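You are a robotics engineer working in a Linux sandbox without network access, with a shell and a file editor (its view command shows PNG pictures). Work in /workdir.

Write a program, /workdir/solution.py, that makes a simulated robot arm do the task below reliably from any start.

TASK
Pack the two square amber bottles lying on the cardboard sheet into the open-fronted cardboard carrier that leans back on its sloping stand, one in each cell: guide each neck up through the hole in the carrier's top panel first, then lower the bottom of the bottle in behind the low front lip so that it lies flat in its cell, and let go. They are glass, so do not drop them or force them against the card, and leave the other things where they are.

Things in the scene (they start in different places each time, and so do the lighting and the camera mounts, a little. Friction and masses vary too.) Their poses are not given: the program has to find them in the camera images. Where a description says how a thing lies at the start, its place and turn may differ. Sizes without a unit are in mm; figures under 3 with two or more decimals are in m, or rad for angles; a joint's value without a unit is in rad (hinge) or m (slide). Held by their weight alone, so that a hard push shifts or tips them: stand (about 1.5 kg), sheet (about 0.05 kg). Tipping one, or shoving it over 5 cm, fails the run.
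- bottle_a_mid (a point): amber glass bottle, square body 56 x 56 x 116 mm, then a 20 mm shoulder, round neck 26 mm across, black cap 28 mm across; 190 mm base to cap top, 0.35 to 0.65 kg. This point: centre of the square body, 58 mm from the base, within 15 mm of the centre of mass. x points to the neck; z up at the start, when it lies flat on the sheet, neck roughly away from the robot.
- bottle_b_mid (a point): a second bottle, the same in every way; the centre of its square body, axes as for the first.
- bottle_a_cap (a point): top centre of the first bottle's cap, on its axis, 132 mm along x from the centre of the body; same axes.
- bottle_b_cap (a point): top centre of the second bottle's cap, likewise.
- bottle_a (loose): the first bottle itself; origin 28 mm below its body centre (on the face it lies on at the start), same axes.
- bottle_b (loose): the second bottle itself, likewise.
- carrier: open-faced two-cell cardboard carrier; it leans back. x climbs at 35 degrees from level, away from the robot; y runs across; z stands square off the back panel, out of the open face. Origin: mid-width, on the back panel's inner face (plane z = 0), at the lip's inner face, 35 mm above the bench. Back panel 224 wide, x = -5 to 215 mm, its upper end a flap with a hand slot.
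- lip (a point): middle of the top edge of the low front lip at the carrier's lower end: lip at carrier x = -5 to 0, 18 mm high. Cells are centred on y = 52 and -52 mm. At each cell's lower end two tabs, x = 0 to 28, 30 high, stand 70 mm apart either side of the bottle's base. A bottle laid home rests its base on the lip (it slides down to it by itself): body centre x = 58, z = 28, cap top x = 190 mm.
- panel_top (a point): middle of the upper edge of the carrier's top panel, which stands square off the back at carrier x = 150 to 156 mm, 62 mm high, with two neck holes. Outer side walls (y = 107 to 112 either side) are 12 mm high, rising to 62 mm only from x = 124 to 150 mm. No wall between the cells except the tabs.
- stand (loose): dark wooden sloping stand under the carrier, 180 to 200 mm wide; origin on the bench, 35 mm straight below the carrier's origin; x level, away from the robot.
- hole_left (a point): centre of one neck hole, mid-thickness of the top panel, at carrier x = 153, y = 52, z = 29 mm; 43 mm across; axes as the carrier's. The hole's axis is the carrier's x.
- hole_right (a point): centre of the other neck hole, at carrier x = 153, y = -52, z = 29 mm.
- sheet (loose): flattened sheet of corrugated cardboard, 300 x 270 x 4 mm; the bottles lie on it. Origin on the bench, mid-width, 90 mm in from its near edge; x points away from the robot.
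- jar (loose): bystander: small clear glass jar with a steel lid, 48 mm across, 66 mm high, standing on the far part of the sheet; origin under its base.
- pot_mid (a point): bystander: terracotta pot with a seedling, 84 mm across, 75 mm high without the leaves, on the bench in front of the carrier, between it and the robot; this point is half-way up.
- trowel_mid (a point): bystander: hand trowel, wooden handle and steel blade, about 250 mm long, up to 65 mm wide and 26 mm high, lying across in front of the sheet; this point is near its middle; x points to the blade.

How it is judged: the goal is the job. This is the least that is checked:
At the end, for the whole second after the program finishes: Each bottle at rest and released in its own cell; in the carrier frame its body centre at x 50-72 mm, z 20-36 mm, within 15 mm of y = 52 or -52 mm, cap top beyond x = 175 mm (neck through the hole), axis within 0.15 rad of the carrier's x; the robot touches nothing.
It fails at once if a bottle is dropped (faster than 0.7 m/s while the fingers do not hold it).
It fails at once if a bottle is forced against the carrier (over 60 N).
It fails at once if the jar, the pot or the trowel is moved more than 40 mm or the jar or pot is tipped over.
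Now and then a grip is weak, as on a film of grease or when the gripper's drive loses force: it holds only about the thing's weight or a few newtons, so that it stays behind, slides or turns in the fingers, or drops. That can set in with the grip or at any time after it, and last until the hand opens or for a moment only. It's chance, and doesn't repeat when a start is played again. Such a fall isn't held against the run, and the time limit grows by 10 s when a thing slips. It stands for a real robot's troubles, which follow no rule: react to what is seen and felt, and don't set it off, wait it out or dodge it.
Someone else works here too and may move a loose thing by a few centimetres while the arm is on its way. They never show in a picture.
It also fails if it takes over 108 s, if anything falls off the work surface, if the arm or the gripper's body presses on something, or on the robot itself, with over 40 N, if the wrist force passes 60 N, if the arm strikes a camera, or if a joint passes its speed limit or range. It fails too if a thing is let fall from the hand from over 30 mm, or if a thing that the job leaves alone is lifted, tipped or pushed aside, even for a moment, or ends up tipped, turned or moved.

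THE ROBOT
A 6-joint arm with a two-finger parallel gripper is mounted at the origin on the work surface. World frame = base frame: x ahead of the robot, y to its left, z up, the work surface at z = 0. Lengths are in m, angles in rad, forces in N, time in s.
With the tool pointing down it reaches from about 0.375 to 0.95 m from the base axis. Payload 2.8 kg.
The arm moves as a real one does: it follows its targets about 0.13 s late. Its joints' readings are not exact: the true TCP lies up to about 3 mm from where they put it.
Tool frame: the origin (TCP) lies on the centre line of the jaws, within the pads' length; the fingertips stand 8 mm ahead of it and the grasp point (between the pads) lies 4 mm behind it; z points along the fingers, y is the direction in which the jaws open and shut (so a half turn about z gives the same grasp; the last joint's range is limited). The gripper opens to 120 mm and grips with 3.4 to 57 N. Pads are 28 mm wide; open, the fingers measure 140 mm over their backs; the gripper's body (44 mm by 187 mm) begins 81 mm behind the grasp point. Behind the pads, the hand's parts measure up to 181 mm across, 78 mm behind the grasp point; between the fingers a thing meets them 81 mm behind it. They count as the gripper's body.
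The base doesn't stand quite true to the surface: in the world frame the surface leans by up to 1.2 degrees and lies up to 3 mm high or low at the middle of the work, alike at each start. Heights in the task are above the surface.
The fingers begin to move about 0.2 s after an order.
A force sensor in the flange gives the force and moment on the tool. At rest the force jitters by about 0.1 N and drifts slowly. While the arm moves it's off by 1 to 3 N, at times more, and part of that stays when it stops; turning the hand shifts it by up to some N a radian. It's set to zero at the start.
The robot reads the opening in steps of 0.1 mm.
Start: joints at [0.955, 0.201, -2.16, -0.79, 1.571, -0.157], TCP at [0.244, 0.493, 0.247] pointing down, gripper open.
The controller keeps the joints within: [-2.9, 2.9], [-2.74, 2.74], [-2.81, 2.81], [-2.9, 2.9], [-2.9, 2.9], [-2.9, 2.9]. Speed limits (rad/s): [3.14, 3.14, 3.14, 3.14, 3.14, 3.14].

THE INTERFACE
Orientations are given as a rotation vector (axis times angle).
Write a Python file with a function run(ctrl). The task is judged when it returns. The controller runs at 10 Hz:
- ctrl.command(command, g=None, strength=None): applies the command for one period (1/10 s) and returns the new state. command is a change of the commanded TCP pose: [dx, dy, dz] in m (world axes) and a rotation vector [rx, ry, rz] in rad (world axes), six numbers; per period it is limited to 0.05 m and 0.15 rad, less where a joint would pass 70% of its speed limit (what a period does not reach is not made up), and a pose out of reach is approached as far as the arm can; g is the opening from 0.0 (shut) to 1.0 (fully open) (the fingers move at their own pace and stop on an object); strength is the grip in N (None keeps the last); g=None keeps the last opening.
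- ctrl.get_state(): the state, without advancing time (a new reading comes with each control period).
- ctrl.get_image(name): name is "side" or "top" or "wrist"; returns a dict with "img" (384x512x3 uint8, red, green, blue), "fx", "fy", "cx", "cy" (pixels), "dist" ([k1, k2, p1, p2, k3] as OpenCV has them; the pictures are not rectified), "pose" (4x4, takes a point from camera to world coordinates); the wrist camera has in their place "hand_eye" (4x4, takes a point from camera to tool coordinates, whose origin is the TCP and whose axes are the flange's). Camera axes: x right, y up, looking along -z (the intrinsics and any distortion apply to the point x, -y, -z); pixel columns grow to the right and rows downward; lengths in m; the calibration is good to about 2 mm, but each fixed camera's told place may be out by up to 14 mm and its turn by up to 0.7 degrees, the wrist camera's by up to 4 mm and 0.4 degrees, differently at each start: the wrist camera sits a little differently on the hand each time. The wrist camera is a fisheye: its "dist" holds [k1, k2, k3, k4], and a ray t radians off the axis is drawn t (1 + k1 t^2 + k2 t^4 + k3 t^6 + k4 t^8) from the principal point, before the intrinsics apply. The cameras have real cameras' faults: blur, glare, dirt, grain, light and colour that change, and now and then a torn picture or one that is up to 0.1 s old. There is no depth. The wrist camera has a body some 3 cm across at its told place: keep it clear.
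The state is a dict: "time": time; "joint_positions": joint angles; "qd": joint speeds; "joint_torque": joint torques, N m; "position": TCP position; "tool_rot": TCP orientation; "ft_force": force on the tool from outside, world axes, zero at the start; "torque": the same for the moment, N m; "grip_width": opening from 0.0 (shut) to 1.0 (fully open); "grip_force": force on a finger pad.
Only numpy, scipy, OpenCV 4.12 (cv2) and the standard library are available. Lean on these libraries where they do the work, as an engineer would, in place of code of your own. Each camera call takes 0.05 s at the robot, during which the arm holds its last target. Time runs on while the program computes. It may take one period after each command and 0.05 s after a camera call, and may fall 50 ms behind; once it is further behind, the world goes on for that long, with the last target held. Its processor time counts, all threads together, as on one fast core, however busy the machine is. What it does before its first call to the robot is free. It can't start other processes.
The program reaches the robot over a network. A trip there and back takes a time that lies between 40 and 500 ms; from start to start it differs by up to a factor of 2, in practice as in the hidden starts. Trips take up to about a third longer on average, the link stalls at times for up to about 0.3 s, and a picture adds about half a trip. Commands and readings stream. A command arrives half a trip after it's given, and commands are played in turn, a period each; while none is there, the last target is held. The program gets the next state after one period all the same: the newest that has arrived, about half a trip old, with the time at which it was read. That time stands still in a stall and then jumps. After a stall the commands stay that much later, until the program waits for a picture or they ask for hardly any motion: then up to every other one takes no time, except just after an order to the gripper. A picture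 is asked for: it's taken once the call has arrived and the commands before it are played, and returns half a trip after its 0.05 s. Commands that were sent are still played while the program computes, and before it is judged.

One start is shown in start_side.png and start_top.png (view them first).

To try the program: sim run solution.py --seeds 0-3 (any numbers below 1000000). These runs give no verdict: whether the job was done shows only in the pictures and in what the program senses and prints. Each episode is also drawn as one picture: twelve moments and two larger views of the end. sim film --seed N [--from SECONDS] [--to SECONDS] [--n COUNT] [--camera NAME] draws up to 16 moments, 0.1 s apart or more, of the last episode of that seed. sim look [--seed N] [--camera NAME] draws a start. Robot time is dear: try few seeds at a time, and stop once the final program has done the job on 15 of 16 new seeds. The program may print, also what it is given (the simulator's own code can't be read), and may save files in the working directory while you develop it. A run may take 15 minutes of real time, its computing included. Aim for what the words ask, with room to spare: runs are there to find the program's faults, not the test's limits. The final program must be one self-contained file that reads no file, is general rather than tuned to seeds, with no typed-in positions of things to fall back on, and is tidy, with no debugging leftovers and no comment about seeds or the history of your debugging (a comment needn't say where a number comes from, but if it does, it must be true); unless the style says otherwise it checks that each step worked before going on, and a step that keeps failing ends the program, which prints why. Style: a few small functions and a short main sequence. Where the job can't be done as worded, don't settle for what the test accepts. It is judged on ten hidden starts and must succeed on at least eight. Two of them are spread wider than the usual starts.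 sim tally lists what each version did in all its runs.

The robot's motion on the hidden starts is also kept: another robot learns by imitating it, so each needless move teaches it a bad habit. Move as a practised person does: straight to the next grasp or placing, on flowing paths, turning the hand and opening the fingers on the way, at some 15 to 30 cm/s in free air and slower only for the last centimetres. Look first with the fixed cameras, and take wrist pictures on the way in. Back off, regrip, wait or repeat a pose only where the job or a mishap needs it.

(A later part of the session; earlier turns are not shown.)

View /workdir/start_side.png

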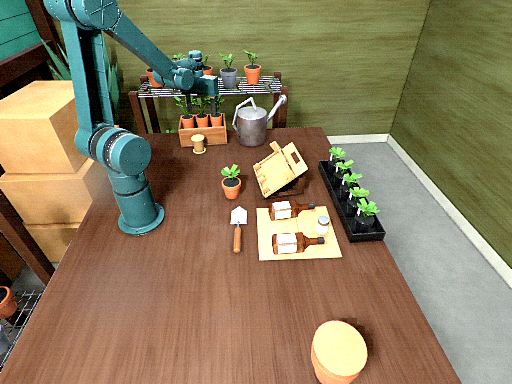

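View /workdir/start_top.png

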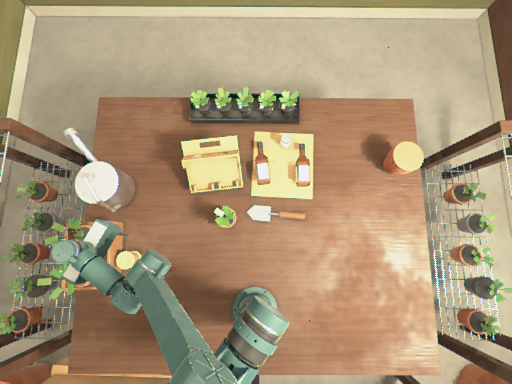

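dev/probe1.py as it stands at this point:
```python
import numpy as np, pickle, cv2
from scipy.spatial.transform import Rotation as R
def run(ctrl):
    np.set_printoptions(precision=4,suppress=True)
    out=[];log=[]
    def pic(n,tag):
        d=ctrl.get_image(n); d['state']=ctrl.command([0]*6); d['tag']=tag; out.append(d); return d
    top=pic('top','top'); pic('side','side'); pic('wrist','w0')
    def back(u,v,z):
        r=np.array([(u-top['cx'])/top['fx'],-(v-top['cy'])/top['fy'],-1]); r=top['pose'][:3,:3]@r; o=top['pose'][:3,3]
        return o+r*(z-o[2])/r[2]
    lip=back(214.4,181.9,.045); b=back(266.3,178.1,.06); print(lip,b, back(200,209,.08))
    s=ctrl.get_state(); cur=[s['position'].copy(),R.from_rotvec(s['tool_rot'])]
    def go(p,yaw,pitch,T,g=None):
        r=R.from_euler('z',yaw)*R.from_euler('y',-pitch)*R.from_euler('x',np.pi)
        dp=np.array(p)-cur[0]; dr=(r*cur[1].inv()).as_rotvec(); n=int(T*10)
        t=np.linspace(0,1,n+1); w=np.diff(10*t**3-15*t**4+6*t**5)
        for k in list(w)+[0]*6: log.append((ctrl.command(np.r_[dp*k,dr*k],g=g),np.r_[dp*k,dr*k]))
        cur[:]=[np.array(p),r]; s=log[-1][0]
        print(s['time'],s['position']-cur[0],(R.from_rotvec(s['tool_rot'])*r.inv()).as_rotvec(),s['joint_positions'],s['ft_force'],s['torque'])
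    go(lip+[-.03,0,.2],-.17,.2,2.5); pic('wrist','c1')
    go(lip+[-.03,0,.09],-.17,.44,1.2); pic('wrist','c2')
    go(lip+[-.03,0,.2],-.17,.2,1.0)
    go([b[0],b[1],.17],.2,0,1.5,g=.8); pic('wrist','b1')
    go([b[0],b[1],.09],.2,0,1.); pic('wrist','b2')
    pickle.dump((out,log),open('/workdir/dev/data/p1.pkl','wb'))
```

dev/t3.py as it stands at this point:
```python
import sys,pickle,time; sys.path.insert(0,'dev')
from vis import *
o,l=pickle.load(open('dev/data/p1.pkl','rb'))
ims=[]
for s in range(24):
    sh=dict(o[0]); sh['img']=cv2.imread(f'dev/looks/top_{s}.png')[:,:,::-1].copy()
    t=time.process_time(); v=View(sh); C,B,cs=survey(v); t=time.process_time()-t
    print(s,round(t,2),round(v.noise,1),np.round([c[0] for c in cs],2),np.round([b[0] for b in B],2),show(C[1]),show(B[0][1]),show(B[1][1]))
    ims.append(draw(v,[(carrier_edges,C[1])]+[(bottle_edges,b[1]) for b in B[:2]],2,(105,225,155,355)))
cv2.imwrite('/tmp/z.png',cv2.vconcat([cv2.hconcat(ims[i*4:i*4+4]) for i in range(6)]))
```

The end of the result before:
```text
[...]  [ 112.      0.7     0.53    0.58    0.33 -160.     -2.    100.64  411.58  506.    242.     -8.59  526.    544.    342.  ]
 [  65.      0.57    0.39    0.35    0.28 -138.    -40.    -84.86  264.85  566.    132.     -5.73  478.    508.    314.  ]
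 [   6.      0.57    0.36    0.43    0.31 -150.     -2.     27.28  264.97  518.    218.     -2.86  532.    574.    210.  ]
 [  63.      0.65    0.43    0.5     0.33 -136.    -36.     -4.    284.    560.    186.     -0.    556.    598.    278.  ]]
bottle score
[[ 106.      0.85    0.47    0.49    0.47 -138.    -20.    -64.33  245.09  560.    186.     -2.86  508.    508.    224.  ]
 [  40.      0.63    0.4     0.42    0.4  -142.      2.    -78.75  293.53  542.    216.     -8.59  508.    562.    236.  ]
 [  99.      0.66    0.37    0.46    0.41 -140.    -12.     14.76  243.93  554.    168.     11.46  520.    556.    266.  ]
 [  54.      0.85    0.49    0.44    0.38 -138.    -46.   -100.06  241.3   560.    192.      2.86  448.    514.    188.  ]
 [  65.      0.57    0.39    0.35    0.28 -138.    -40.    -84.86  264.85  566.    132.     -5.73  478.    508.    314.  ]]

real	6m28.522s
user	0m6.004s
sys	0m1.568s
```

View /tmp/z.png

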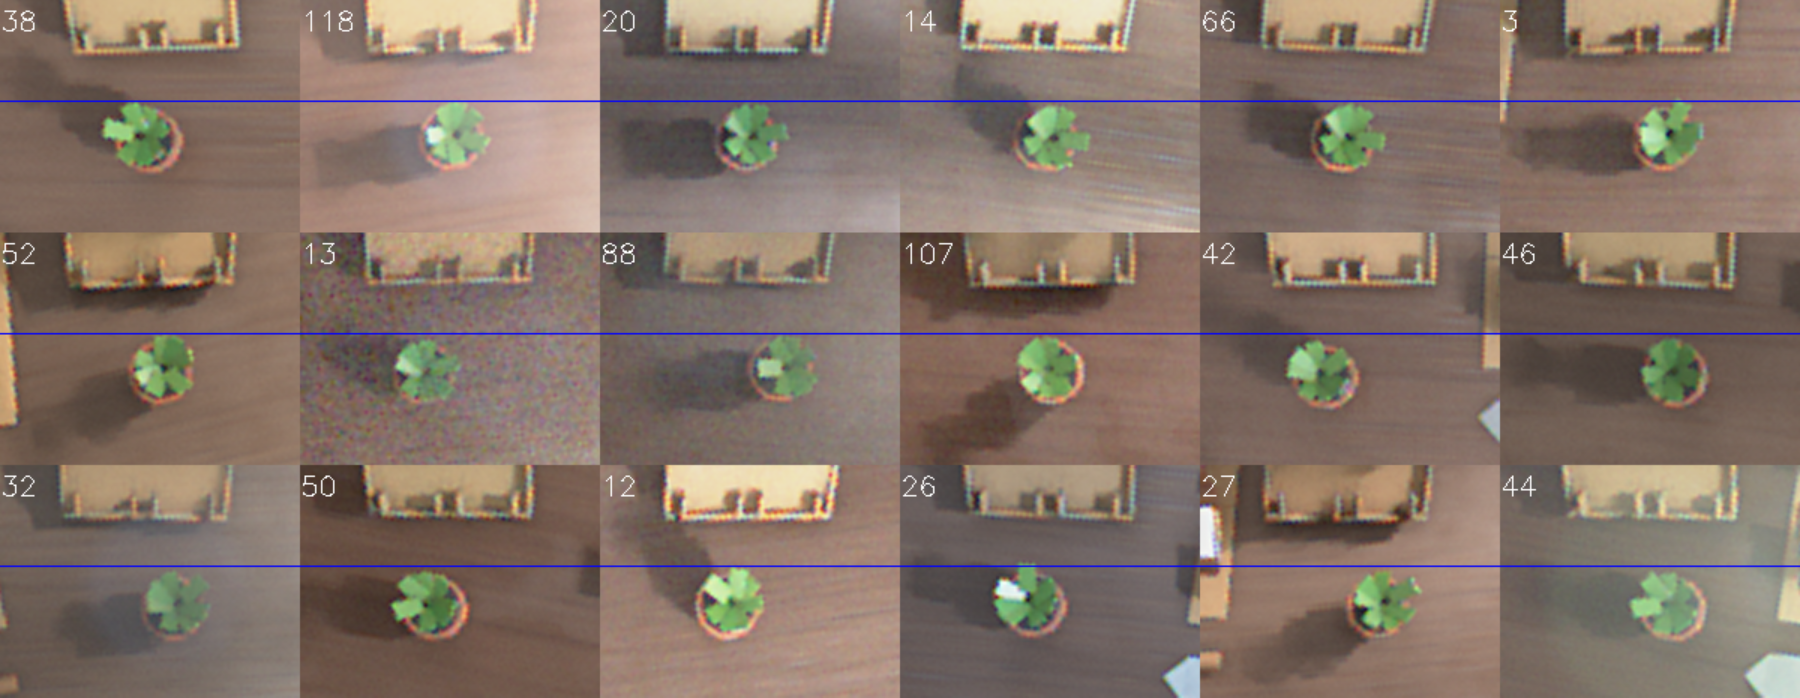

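```bash
cd /workdir; cat > solution.py <<'E'
"""Pack two square bottles, neck first, into a leaning two-cell carrier."""
import cv2
import numpy as np
from numpy.linalg import inv, norm
from scipy.spatial.transform import Rotation

cv2.setNumThreads(1)

MM = 1e-3
PERIOD = 0.1
SLOPE = np.radians(35)
CELL_Y = 52 * MM
HOLE_X, HOLE_Z = 153 * MM, 29 * MM
CAP = 132 * MM
HALF = 28 * MM
FULL_OPENING = 120 * MM
FLIP = np.diag([1.0, -1.0, -1.0, 1.0])
START_JOINTS = np.array([0.955, 0.201, -2.16, -0.79, 1.571, -0.157])


class Mishap(Exception):
    pass


def pose(place=(0, 0, 0), yaw=0.0, pitch=0.0, roll=0.0):
    frame = np.eye(4)
    frame[:3, :3] = Rotation.from_euler("ZYX", [yaw, -pitch, roll]).as_matrix()
    frame[:3, 3] = place
    return frame


def coords(frame):
    return np.r_[frame[:3, 3], Rotation.from_matrix(frame[:3, :3]).as_euler("ZYX") * [1, -1, 1]]


def nudged(frame, shift=(0, 0, 0), turn=(0, 0, 0)):
    out = frame.copy()
    out[:3, :3] = cv2.Rodrigues(np.asarray(turn, float))[0] @ frame[:3, :3]
    out[:3, 3] += shift
    return out


def difference(to, start):
    return np.r_[to[:3, 3] - start[:3, 3], Rotation.from_matrix(to[:3, :3] @ start[:3, :3].T).as_rotvec()]


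def carry(frame, points):
    return points @ frame[:3, :3].T + frame[:3, 3]


def unit(vectors):
    return vectors / norm(vectors, axis=-1, keepdims=True)


def mirrored(*boxes):
    return [box for x, y, z in boxes for box in ((x, y, z), (x, (-y[1], -y[0]), z))]


CARRIER = MM * np.array([
    ((-5, 180), (-112, 112), (-5, 0)),
    ((202, 215), (-112, 112), (-5, 0)),
    ((-5, 0), (-112, 112), (0, 18)),
    ((150, 156), (-112, 112), (0, 62)),
    *mirrored(((180, 202), (42, 112), (-5, 0)),
              ((0, 124), (107, 112), (0, 12)),
              ((124, 150), (107, 112), (0, 62)),
              ((0, 28), (12, 17), (0, 30)),
              ((0, 28), (87, 92), (0, 30)))])
BOTTLE = MM * np.array([((-60, 70), (-30, 30), (-30, 30)), ((70, 134), (-17, 17), (-17, 17))])


def hand_boxes(width):
    body = ((-0.023, 0.023), (-0.094, 0.094), (0.082, 0.14))
    return np.array([body, *mirrored(((-0.015, 0.015), (width / 2, width / 2 + 0.012), (-0.008, 0.082)))])


def line(a, b, step):
    a, b = np.asarray(a, float), np.asarray(b, float)
    count = max(1, round(norm(b - a) / step))
    share = (np.arange(count)[:, None] + 0.5) / count
    return np.c_[a + share * (b - a), np.tile(unit(b - a), (count, 1))]


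def box_lines(boxes, step):
    lines = []
    for box in boxes:
        for axis in np.flatnonzero(box[:, 1] - box[:, 0] > 10 * MM):
            for u in box[axis - 2]:
                for v in box[axis - 1]:
                    a, b = (np.roll([end, u, v], axis) for end in box[axis])
                    lines.append(line(a, b, step))
    return np.vstack(lines)


CARRIER_LINES = box_lines(CARRIER, 7 * MM)


def cast(boxes, eye, points):
    cuts = (boxes - eye[:, None]) / ((points - eye)[:, None, :, None] + 1e-12)
    near = np.minimum(cuts[..., 0], cuts[..., 1])
    enter, leave = near.max(2), np.maximum(cuts[..., 0], cuts[..., 1]).min(2)
    enter = np.where((enter < leave) & (enter > 0), enter, np.inf)
    first = np.arange(len(points)), enter.argmin(1)
    return enter[first], near[first].argmax(1)


def carrier_edges(eye):
    points, along = CARRIER_LINES[:, :3], CARRIER_LINES[:, 3:]
    across = unit(np.cross(along, points - eye))
    (depth_a, face_a), (depth_b, face_b) = (cast(CARRIER, eye, points + side * across) for side in (2e-4, -2e-4))
    sign = 1.0 * np.isfinite(depth_a) - np.isfinite(depth_b)
    keep = (np.minimum(depth_a, depth_b) > 0.99) & ((face_a != face_b) | (np.maximum(depth_a, depth_b) > 1.03))
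    return points[keep], across[keep], sign[keep]


DIM = dict(corner=27.0, l0=-42.0, l1=28.0, lw=24.0, cap0=112.0, sh=25.0, base=-58.0, top=132.0, rn=13.0, rc=14.0)


def bottle_edges(eye):
    d = DIM
    eye = eye / MM
    bearing, distance = np.arctan2(eye[2], eye[1]), np.hypot(eye[1], eye[2])
    rows = []

    def edge(a, b, brighter, step=6):
        a, b = np.array(a, float), np.array(b, float)
        across = unit(np.cross(b - a, a - eye))
        points = line(a, b, step)[:, :3]
        rows.append(np.c_[points * MM, np.tile(across * np.sign(across @ brighter), (len(points), 1))])

    def rim(x, radius, angle):
        return [x, radius * np.cos(bearing + angle), radius * np.sin(bearing + angle)]

    corners = d['corner'] * np.array([[1, 1], [1, -1], [-1, 1], [-1, -1]])
    sight = unit(corners - eye[1:])
    for side in (1, -1):
        graze = side * np.arccos(min(1, 14 / distance))
        outward = rim(0, 1, graze)
        corner = corners[np.argmax(side * sight @ [-np.sin(bearing), np.cos(bearing)])]
        edge([-54, *corner], [54, *corner], outward, 8)
        edge(rim(60, d['sh'] * .9 + 1.3, graze), rim(77, 13.6, graze), outward)
        edge(rim(80, d['rn'], graze), rim(d['cap0'] - 2, d['rn'], graze), outward, 5)
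        edge(rim(d['cap0'] + 1, d['rc'], graze), rim(131, d['rc'], graze), outward, 4)
        edge([d['l0'], side * d['lw'], 28], [d['l1'], side * d['lw'], 28], [0, -side, 0], 9)
        for a, b in ((0, 0.45), (0.45, 0.9)):
            far = np.pi * (eye[0] > 132)
            edge(rim(d['top'], 14, far + side * a), rim(d['top'], 14, far + side * b), [1, 0, 0], 3)
            edge(rim(d['cap0'], 14, side * a), rim(d['cap0'], 14, side * b), [-1, 0, 0], 3)
    edge([d['l0'], -20, 28], [d['l0'], 20, 28], [1, 0, 0])
    edge([d['l1'], -20, 28], [d['l1'], 20, 28], [-1, 0, 0])
    base_z = 27 * np.sign(eye[0] + 58)
    edge([d['base'], -22, base_z], [d['base'], 22, base_z], [-1, 0, 0])
    rows = np.vstack(rows)
    return rows[:, :3], rows[:, 3:], np.ones(len(rows))


class View:
    def __init__(self, shot, hand=None, width=0.0):
        self.shot, self.hand = shot, hand
        camera = shot["pose"] if hand is None else hand @ FLIP @ shot["hand_eye"]
        self.eye, self.to_camera = camera[:3, 3], FLIP @ inv(camera)
        self.blockers = [] if hand is None else [(hand, hand_boxes(width))]
        self.image = cv2.GaussianBlur(shot["img"].astype(np.float32), (0, 0), 0.7)
        grey = cv2.GaussianBlur(cv2.transform(self.image, np.full((1, 3), 1 / 3)), (0, 0), 0.7 if hand is None else 1.2)
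        du, dv = cv2.Sobel(grey, -1, 1, 0, scale=1 / 8), cv2.Sobel(grey, -1, 0, 1, scale=1 / 8)
        slope = cv2.magnitude(du, dv)
        self.noise = max(float(np.median(slope[60:260, 130:380])), 0.3)
        scale = np.hypot(slope, 3 * self.noise)
        self.gradient = cv2.merge([du / scale, dv / scale])

    def pixels(self, x, y, z):
        k = self.shot["dist"].tolist()
        if self.hand is None:
            q = (x * x + y * y) / (z * z)
            scale = (1 + q * (k[0] + q * (k[1] + q * k[4]))) / z
        else:
            radius = np.sqrt(x * x + y * y) + 1e-9
            angle = np.arctan2(radius, z)
            q = angle * angle
            scale = angle * (1 + q * (k[0] + q * (k[1] + q * (k[2] + q * k[3])))) / radius
        fx, fy, cx, cy = (float(self.shot[key]) for key in ("fx", "fy", "cx", "cy"))
        return x * scale * fx + cx, y * scale * fy + cy

    def project(self, frame, points):
        return np.stack(self.pixels(*carry(self.to_camera @ frame, points).T), -1)

    def directions(self, frame, points, across):
        return unit(self.project(frame, points + 1e-4 * across) - self.project(frame, points))

    def edges(self, model, frame, blockers=()):
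        points, across, sign = model(carry(inv(frame), self.eye))
        seen = np.ones(len(points), bool)
        for place, boxes in [*self.blockers, *blockers]:
            local = inv(place)
            seen &= cast(boxes, carry(local, self.eye), carry(local @ frame, points))[0] > 1
        return points[seen], across[seen], sign[seen]


def grid(first, second, step):
    steps = [np.linspace(-1, 1, 2 * round(norm(half) / step) + 1)[:, None] * half for half in (first, second)]
    return (steps[0][:, None] + steps[1]).reshape(-1, 3)


def scan(view, model, frames, shifts, blockers=(), count=70):
    offsets = (shifts @ view.to_camera[:3, :3].T).astype(np.float32)
    scores = np.zeros((len(frames), len(shifts)))
    for row, frame in zip(scores, frames):
        points, across, sign = view.edges(model, frame, blockers)
        use = np.flatnonzero(sign)
        if len(use) < 20:
            continue
        use = use[np.linspace(0, len(use) - 1, count).astype(int)]
        wanted = view.directions(frame, points[use], across[use]) * sign[use, None]
        local = carry(view.to_camera @ frame, points[use]).astype(np.float32)
        u, v = view.pixels(*(offsets[:, i, None] + local[:, i] for i in range(3)))
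        found = cv2.remap(view.gradient, u, v, cv2.INTER_LINEAR)
        row[:] = found.reshape(len(shifts), -1) @ wanted.ravel().astype(np.float32) / count
    return scores


def peaks(scores, frames, shifts, count, apart):
    best, found = scores.max(0), []
    for _ in range(count):
        i = best.argmax()
        found.append((best[i], nudged(frames[scores[:, i].argmax()], shifts[i])))
        best = np.where(norm(shifts - shifts[i], axis=1) < apart, -1, best)
    return found


def nearest_edges(view, pixels, directions, sign, reach):
    steps = np.arange(-6, 6.1, 0.5)
    u, v = ((pixels[:, i, None] + directions[:, i, None] * steps).astype(np.float32) for i in (0, 1))
    profile = cv2.remap(view.image, u, v, cv2.INTER_LINEAR, borderMode=cv2.BORDER_REPLICATE)
    change = profile[:, 2:] - profile[:, :-2]
    rising = np.sign(change.sum(2))
    strength = norm(change, axis=2) / (np.sqrt(3) * view.noise) * (rising * sign[:, None] >= 0)
    before, middle, after = strength[:, :-2], strength[:, 1:-1], strength[:, 2:]
    crest = (middle >= before) & (middle > after)
    merit = crest * middle / (middle + 6) * np.exp(-0.3 * (steps[2:-2] / reach) ** 2)
    at = np.arange(len(pixels)), merit.argmax(1)
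    bend = np.minimum(before[at] - 2 * middle[at] + after[at], -1e-6)
    offset = steps[2:-2][at[1]] + crest[at] * 0.25 * (before[at] - after[at]) / bend
    return offset, rising[:, 1:-1][at], crest[at] * middle[at] ** 2 / (middle[at] ** 2 + 16)


def refine(view, model, start, spread, blockers=(), prior=None):
    prior = start if prior is None else prior
    stiffness = np.diag(1 / np.r_[spread, 0.5] ** 2)
    frame, bloom = start, 0.0
    for turn, reach in enumerate((3, 2.5, 2, 1.5, 1.2, 1, 1)):
        if turn % 3 == 0:
            points, across, sign = view.edges(model, frame, blockers)
            if np.count_nonzero(sign) < 20:
                return 0.0, start
        pixels, directions = view.project(frame, points), view.directions(frame, points, across)
        offset, rising, clarity = nearest_edges(view, pixels, directions, sign, reach)
        offset += bloom * rising
        weight = clarity / (1 + (offset / (0.6 * reach)) ** 2) * np.where(sign, 1, 0.5)
        moved = [view.project(nudged(frame, step[:3], step[3:]), points) for step in 1e-5 * np.eye(6)]
        jacobian = np.c_[((moved - pixels) * directions).sum(2).T / 1e-5, -rising]
        pull = jacobian.T @ (weight * offset) - stiffness @ np.r_[difference(frame, prior), bloom]
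        step = np.linalg.solve(jacobian.T @ (jacobian * weight[:, None]) + stiffness, pull)
        frame, bloom = nudged(frame, step[:3], step[3:6]), bloom + step[6]
    return np.mean((clarity * np.exp(-0.5 * offset ** 2))[sign != 0]), frame


X, Y, Z = np.eye(3)


def track(view, model, guess, blockers=()):
    frames = [nudged(guess, turn=Z * yaw) for yaw in np.arange(-0.25, 0.26, 0.05)]
    shifts = grid(0.056 * X, 0.056 * Y, 0.004)
    found = peaks(scan(view, model, frames, shifts, blockers), frames, shifts, 2, 0.008)
    return max((refine(view, model, frame, [0.01, 0.01, 0.008, 0.02, 0.02, 0.1], blockers) for _, frame in found),
               key=lambda fit: fit[0])


def survey(robot):
    view = robot.look("top")
    robot.look("side")
    shifts = grid(0.18 * X, 0.24 * Y, 0.006)
    carriers, bottles = [], []
    for y in (-0.22, 0.22):
        frames = [pose((0.56, y, 0.035), yaw, SLOPE) for yaw in np.arange(-0.42, 0.43, 0.06)]
        carriers += peaks(scan(view, carrier_edges, frames, shifts), frames, shifts, 1, 0.05)
    carrier = max(carriers, key=lambda fit: fit[0])[1]
    frames = [pose((0.56, -0.22 * np.sign(carrier[1, 3]), 0.032), yaw) for yaw in np.arange(-0.56, 0.57, 0.08)]
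    bottles = peaks(scan(view, bottle_edges, frames, shifts), frames, shifts, 2, 0.08)
    return carrier, sorted((frame for _, frame in bottles), key=lambda frame: abs(frame[1, 3] - carrier[1, 3]))


def forward(q):
    upper, fore, link = q[1], q[1] - q[2], q[1] - q[2] + q[3]
    reach = 0.4193 * np.sin(upper) + 0.369 * np.sin(fore) + 0.2 * np.sin(link)
    height = 0.3299 + 0.4193 * np.cos(upper) + 0.369 * np.cos(fore) + 0.2 * np.cos(link)
    return (pose(yaw=q[0]) @ pose((reach, 0.0862, height), pitch=-link) @ pose(yaw=q[4] - np.pi / 2, pitch=-np.pi / 2)
            @ pose((0, 0, 0.2321), yaw=np.pi + q[5]) @ FLIP)


class Robot:
    def __init__(self, ctrl):
        self.ctrl, self.state, self.target = ctrl, ctrl.get_state(), forward(START_JOINTS)

    @property
    def hand(self):
        return nudged(np.eye(4), self.state["position"], self.state["tool_rot"]) @ FLIP

    @property
    def width(self):
        return self.state["grip_width"] * FULL_OPENING

    def step(self, target, opening=None):
        share = None if opening is None else opening / FULL_OPENING
        self.state = self.ctrl.command(difference(target, self.target), g=share, strength=45)
        self.target = target

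    def wait(self, periods, opening=None):
        for _ in range(periods):
            self.step(self.target, opening)

    def move(self, legs, opening=None, holding=False, guard=None):
        keys = np.array([coords(self.target)] + [coords(frame) for frame, _ in legs])
        keys[:, 3:] = np.unwrap(keys[:, 3:], axis=0)
        spans = np.diff(keys, axis=0)
        times = np.maximum(norm(spans[:, :3], axis=1) / [speed for _, speed in legs], norm(spans[:, 3:], axis=1) / 0.7)
        times = np.r_[0, np.cumsum(times + 1e-6)]
        ticks = np.linspace(0, times[-1], int(np.ceil(times[-1] / PERIOD)) + 1)
        window = np.array([1, 2, 3, 2, 1]) / 9
        steps = np.array([np.convolve(np.diff(np.interp(ticks, times, key)), window) for key in keys.T]).T
        rest = self.state["ft_force"]
        for point in keys[0] + np.cumsum(steps, axis=0):
            self.step(pose(point[:3], *point[3:]), opening)
            if holding and self.width < 0.045:
                raise Mishap("the bottle slipped out of the fingers")
            if guard and norm(self.state["ft_force"] - rest) > guard:
                raise Mishap("the hand met resistance")

    def look(self, camera="wrist"):
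        if camera != "wrist":
            return View(self.ctrl.get_image(camera))
        self.wait(3)
        shot = self.ctrl.get_image(camera)
        self.state = self.ctrl.get_state()
        return View(shot, self.hand, self.width)


def level(frame, pitch=0.0):
    place = coords(frame)
    return pose(place[:3], place[3], pitch)


def aim(x, y, z, dip):
    return pose((x, y, z), pitch=-np.radians(dip)) @ pose(-CAP * X)


def threaded(cell, depth, dip):
    return aim(HOLE_X, cell, HOLE_Z, dip) @ pose(depth * X)


def txt(frame):
    c = coords(frame)
    return f"{np.round(c[:3] * 1000, 1)} {np.round(np.degrees(c[3:]), 1)}"


def run(ctrl):
    robot = Robot(ctrl)
    carrier, bottles = survey(robot)
    print("top", txt(carrier), txt(bottles[0]), txt(bottles[1]))
    side = np.sign(bottles[0][1, 3] - carrier[1, 3])
    for n, (bottle, cell) in enumerate(zip(bottles, (-side * CELL_Y, side * CELL_Y))):
        hover = nudged(level(bottle), 0.08 * Z)
        if n == 0:
            a, b = robot.target[:3, 3], hover[:3, 3]
            mid = unit(unit(a[:2]) + unit(b[:2])) * (norm(a[:2]) + norm(b[:2])) / 2
            near = b[:2] + 0.05 * unit(mid - b[:2])
            yaw0, yaw1 = coords(robot.target)[3], coords(hover)[3]
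            legs = [(pose((*mid, 0.24), 0.55 * yaw0 + 0.45 * yaw1), 0.3), (pose((*near, 0.21), yaw1), 0.3), (hover, 0.22)]
        else:
            out = robot.target @ pose(0.085 * Z)
            legs = [(out, 0.15), (level(nudged(out, carrier[:3, 1] * side * 0.24), 0.2), 0.28), (hover, 0.25)]
        robot.move(legs, opening=0.1 if n == 0 else None)
        view = robot.look()
        score, bottle = track(view, bottle_edges, bottle)
        print("hover bottle", round(score, 2), txt(bottle))
        score, seen = track(view, carrier_edges, carrier)
        print("hover carrier", round(score, 2), txt(seen))
        if score > 0.4:
            carrier = seen
        grasp = nudged(level(bottle), -0.004 * Z)
        robot.move([(nudged(grasp, 0.05 * Z), 0.15), (nudged(grasp, 0.015 * Z), 0.15), (grasp, 0.08)], opening=0.1, guard=15)
        robot.wait(8, 0.0)
        print("width", robot.width, robot.state["grip_force"])
        held = inv(robot.hand) @ bottle
        held = pose(held[:3, 3] * [1, 0, 1], pitch=coords(held)[4] * 0)
        stage = carrier @ aim(0.132, cell, 0.1, 30) @ inv(held)
        beside = carrier @ aim(0.132, side * 0.2, 0.1, 35) @ inv(held)
        robot.move([(nudged(grasp, 0.06 * Z), 0.15), (beside, 0.25), (stage, 0.25)], holding=True)
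        for name in ("stage", "entry"):
            view = robot.look()
            score, fit = refine(view, bottle_edges, view.hand @ held, [0.01, 0.004, 0.005, 0.01, 0.05, 0.02])
            seen_held = inv(view.hand) @ fit
            print(name, "held", round(score, 2), txt(seen_held), "expected", txt(held))
            score, carrier = track(view, carrier_edges, carrier, [(fit, BOTTLE)])
            print(name, "carrier", round(score, 2), txt(carrier), "cap", txt(inv(carrier) @ fit @ pose(CAP * X)))
            use = pose([seen_held[0, 3], seen_held[1, 3], held[2, 3]], yaw=coords(seen_held)[3])
            def at(frame):
                return carrier @ frame @ inv(use)
            if name == "stage":
                robot.move([(at(aim(0.136, cell, 0.065, 27)), 0.12), (at(threaded(cell, -0.014, 15)), 0.08)], holding=True, guard=10)
        robot.move([(at(threaded(cell, -0.008, 15)), 0.03), (at(threaded(cell, 0.01, 13)), 0.04), (at(threaded(cell, 0.047, 11)), 0.06),
                    (at(threaded(cell, 0.04, 0)), 0.03)], holding=True, guard=12)
        robot.wait(2)
        robot.wait(2, 0.084)
        view = robot.look()
        score, fit = refine(view, bottle_edges, carrier @ threaded(cell, 0.038, 0), [0.01, 0.01, 0.005, 0.02, 0.05, 0.05], [(carrier, CARRIER[3:4])])
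        s2, carrier = track(view, carrier_edges, carrier, [(fit, BOTTLE)])
        print("placed", round(score, 2), txt(inv(carrier) @ fit), round(s2, 2), txt(carrier))
    robot.move([(robot.target @ pose(0.085 * Z), 0.15)])
E
cat > dev/wrap.py <<'E'

# ---- development recorder, appended to a copy of the solution
_run = run
def run(ctrl):
    import pickle, sys, time, traceback, os
    log=[]; pics=[]
    class C:
        def get_state(s): return ctrl.get_state()
        def command(s,c,g=None,strength=None):
            g,strength=HOOK(ctrl.get_state(),g,strength)
            st=ctrl.command(c,g=g,strength=strength); log.append((np.array(c),g,st)); return st
        def get_image(s,n):
            d=ctrl.get_image(n); pics.append((n,d,ctrl.get_state(),len(log))); return d
    try: _run(C())
    except Exception: print(traceback.format_exc()[-600:])
    name='/workdir/dev/data/r%03d.pkl'%len([f for f in os.listdir('/workdir/dev/data') if f[0]=='r'])
    key=int(abs(pics[0][1]['pose'][0,3])*1e6)
    name=name[:-4]+'_%d.pkl'%key
    pickle.dump((log,pics),open(name,'wb')); print(name)
def HOOK(s,g,strength): return g,strength
E
cat > dev/go.sh <<'E'
cd /workdir; cat solution.py dev/wrap.py $2 > dev/cur.py; sim run dev/cur.py --seeds $1
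E
bash dev/go.sh 1-3
```

```text
seed 1: ran (31.75 s, 1.32 s of it while the program computed)
  peaks (forces smoothed over 0.04 s; joint_speed as a share of its limit): {'wrist_N': 7.83, 'joint_speed': 0.26}
  printed:
    top [ 548. -148.   35.] [10.3 35.   0. ] [548.  94.  32.] [-13.8  -0.    0. ] [518. 256.  32.] [ 0. -0.  0.]
    hover bottle 0.7 [555.9  76.9  30.5] [-12.8   0.7  -0.3]
    hover carrier 0.75 [ 560.6 -159.1   33.8] [ 9.5 34.5  1.1]
    width 0.05585276482345103 44.744470389559865
    stage held 0.51 [-0.2 -1.   3. ] [ 1.8  1.3 -0. ] expected [-0.4  0.   3.7] [ 0. -0.  0.]
    stage carrier 0.75 [ 559.8 -160.    32.6] [ 9.5 34.9  1.7] cap [135.2 -46.7 101.9] [  1.7 -29.1   0.4]
    entry held 0.43 [ 0.9 -0.7  4.1] [1.1 1.5 0.1] expected [-0.4  0.   3.7] [ 0. -0.  0.]
    entry carrier 0.67 [ 559.7 -159.1   31.8] [ 9.3 34.7  1.5] cap [142.9 -54.5  37. ] [ -0.3 -13.3   0.2]
    placed 0.38 [ 55.9 -49.4  29.1] [ 1.  -0.1  0.5] 0.66 [ 560.8 -159.2   31.8] [ 9.1 34.8  1.4]
    hover bottle 0.68 [536.9 258.   34.3] [-10.3   1.   -0. ]
    hover carrier 0.81 [ 559.7 -157.5   34.6] [ 9.2 34.3  1.3]
    width 0.05585276482345103 44.72579045178918
    stage held 0.5 [-0.2 -0.9  3.3] [ 1.8  1.2 -0. ] expected [-0.4  0.   3.7] [ 0. -0.  0.]
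    stage carrier 0.79 [ 558.2 -159.4   34.2] [ 9.3 34.7  1.9] cap [135.6  58.1  99.7] [  1.7 -29.2   0.3]
    entry held 0.36 [ 0.9 -0.7  4.2] [1.4 1.1 0.3] expected [-0.4  0.   3.7] [ 0. -0.  0.]
    entry carrier 0.66 [ 559.7 -158.9   32.3] [ 9.  34.7  1.6] cap [142.   50.5  38.2] [  0.  -13.8   0.6]
    placed 0.36 [57.2 57.2 25.6] [ 0.1  0.2 -0.7] 0.7 [ 558.1 -161.8   34.4] [ 9.6 34.3  2.4]
    /workdir/dev/data/r000_275546.pkl
seed 2: ran (32.8 s, 1.41 s of it while the program computed)
  peaks (forces smoothed over 0.04 s; joint_speed as a share of its limit): {'wrist_N': 5.7, 'joint_speed': 0.24}
  printed:
    top [566. 220.  35.] [-10.3  35.   -0. ] [572. -94.  32.] [-4.6 -0.   0. ] [ 554. -262.   32.] [ 4.6 -0.   0. ]
    hover bottle 0.7 [561.6 -92.9  27.3] [-8.7  1.2 -0.2]
    hover carrier 0.85 [549.4 213.   39.8] [-10.1  34.1   0.8]
    width 0.05585276482345103 44.90640503063332
    stage held 0.48 [-1.8  0.9  1. ] [-0.9  1.4  0.1] expected [-0.3  0.   3.7] [ 0. -0.  0.]
    stage carrier 0.79 [548.5 213.7  39. ] [-10.1  34.7   0.9] cap [133.4  49.5  99.9] [ -1.1 -29.2  -0.6]
    entry held 0.47 [0.6 1.2 2.2] [-1.   3.9  0.4] expected [-0.3  0.   3.7] [ 0. -0.  0.]
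    entry carrier 0.74 [550.1 214.5  38.2] [-10.3  34.7   0.9] cap [143.3  51.6  41.2] [  0.1 -11.    0.5]
    placed 0.44 [56.3 50.6 27.1] [-1.9  1.  -1.4] 0.71 [550.5 215.3  38.4] [-10.6  34.4   1.3]
    hover bottle 0.62 [ 547.1 -265.4   24.9] [ 3.9  1.2 -0.1]
    hover carrier 0.79 [551.4 211.7  39.8] [-10.6  34.3   1.2]
    width 0.05585276482345103 44.83309227973223
    stage held 0.39 [-1.8  1.1  1. ] [-0.9  1.1  0.1] expected [-0.2  0.   3.7] [ 0. -0.  0.]
    stage carrier 0.78 [549.3 213.5  38.7] [-10.2  34.3   1.2] cap [132.8 -55.7 100.5] [ -1.7 -28.9  -0.9]
    entry held 0.44 [0.7 0.6 1.8] [-0.8  3.3  0.4] expected [-0.2  0.   3.7] [ 0. -0.  0.]
    entry carrier 0.71 [550.6 214.7  37.8] [-10.5  34.5   0.9] cap [144.3 -53.   37.9] [  0.5 -11.8   1. ]
    placed 0.33 [ 55.8 -51.5  29.4] [-1.7  0.2 -1. ] 0.68 [551.7 214.9  36.6] [-10.5  34.5   1. ]
    /workdir/dev/data/r002_280451.pkl
seed 3: ran (32.23 s, 1.36 s of it while the program computed)
  peaks (forces smoothed over 0.04 s; joint_speed as a share of its limit): {'wrist_N': 6.95, 'joint_speed': 0.27}
  printed:
    top [ 548. -184.   35.] [ 0. 35.  0.] [542.  64.  32.] [-13.8  -0.    0. ] [536. 214.  32.] [ 0. -0.  0.]
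    hover bottle 0.58 [543.6  66.8  30.1] [-11.6   1.3   0.1]
    hover carrier 0.41 [ 570.  -183.3   36.1] [-1.3 35.8 -0.3]
    width 0.055967688207861424 44.7117439750582
    stage held 0.47 [1.6 0.1 2.8] [-0.3  3.   0. ] expected [-0.2  0.   3.8] [ 0. -0.  0.]
    stage carrier 0.83 [ 547.5 -174.5   34.6] [ 0.8 34.8  1.5] cap [152.2 -59.7  98. ] [ -3.4 -26.   -3.4]
    entry held 0.46 [1.7 1.2 4.7] [-0.3  2.7 -0.1] expected [-0.2  0.   3.8] [ 0. -0.  0.]
    entry carrier 0.77 [ 547.9 -174.7   34. ] [ 0.9 34.7  1.8] cap [141.5 -51.2  40.7] [ -0.2 -12.2  -0.5]
    placed 0.4 [ 55.6 -51.3  28. ] [-1.   0.7 -0.7] 0.75 [ 548.1 -175.    34.1] [ 1.  34.7  1.8]
    hover bottle 0.68 [543.8 235.2  34.7] [-9.9  1.4  0. ]
    hover carrier 0.51 [ 558.1 -191.6   30.9] [-5.2 33.8  2.8]
    width 0.05585276482345103 44.69992892816663
    stage held 0.37 [0.3 1.6 3.7] [-0.6  2.1  0.1] expected [-0.4  0.   3.8] [ 0. -0.  0.]
    stage carrier 0.71 [ 546.1 -174.6   34.9] [ 0.8 34.4  2. ] cap [147.7  27.5  91.6] [ -7.  -28.1  -3.1]
    entry held 0.46 [1.4 2.2 5. ] [-0.9  2.8 -0.4] expected [-0.4  0.   3.8] [ 0. -0.  0.]
    entry carrier 0.56 [ 547.2 -174.8   34. ] [ 1.  34.6  1.7] cap [142.2  51.7  41. ] [ -0.3 -12.3  -0.2]
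    placed 0.41 [56.6 52.7 26.6] [-2.1  1.  -1.3] 0.62 [ 547.  -174.8   33.7] [ 1.  34.4  1.8]
    /workdir/dev/data/r001_308653.pkl
seed 1 drawn, picture: /workdir/pics/film_5_1.png
seed 2 drawn, picture: /workdir/pics/film_5_2.png
seed 3 drawn, picture: /workdir/pics/film_5_3.png
3 run
```

View /workdir/pics/film_5_3.png

```bash
cd /workdir; cat > dev/lib.py <<'E'
import sys,pickle,glob; sys.path.insert(0,'/workdir')
from solution import *
import solution as S
np.set_printoptions(precision=2,suppress=True,linewidth=200)
def load(k): return pickle.load(open(glob.glob('/workdir/dev/data/r%03d*'%k)[0],'rb'))
def hand(s): return nudged(np.eye(4),s['position'],s['tool_rot'])@FLIP
def txt(frame):
    c = coords(frame); return f"{np.round(c[:3] * 1000, 1)} {np.round(np.degrees(c[3:]), 1)}"
def mk(p): return View(p[1],hand(p[2]),p[2]['grip_width']*.12) if p[0]=='wrist' else View(p[1])
def draw(view,items,z=3,crop=(60,270,140,380)):
    im=cv2.resize(view.shot['img'][:,:,::-1],None,fx=z,fy=z,interpolation=cv2.INTER_CUBIC)
    for m,T,*b in items:
        p,n,s=view.edges(m,T,*b)
        for (u,v),k in zip((view.project(T,p)+.5)*z-.5,s): cv2.circle(im,(int(u*16),int(v*16)),16,(255,0,0) if k else (0,160,0),-1,cv2.LINE_AA,4)
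    return im[crop[0]*z:crop[1]*z,crop[2]*z:crop[3]*z].copy()
def sheet(ims,n,f='/tmp/z.png'):
    ims=ims+[0*ims[0]]*(-len(ims)%n); cv2.imwrite(f,cv2.vconcat([cv2.hconcat(ims[i:i+n]) for i in range(0,len(ims),n)]))
E
cat > dev/t6.py <<'E'
from lib import *
ims=[]
for k in range(3):
    log,pics=load(k)
    ims+=[draw(mk(p),[],2,(40,280,130,380)) for p in pics[2:5]+pics[-1:]]
sheet(ims,4)
E
cd dev; python3 t6.py
```

View /tmp/z.png

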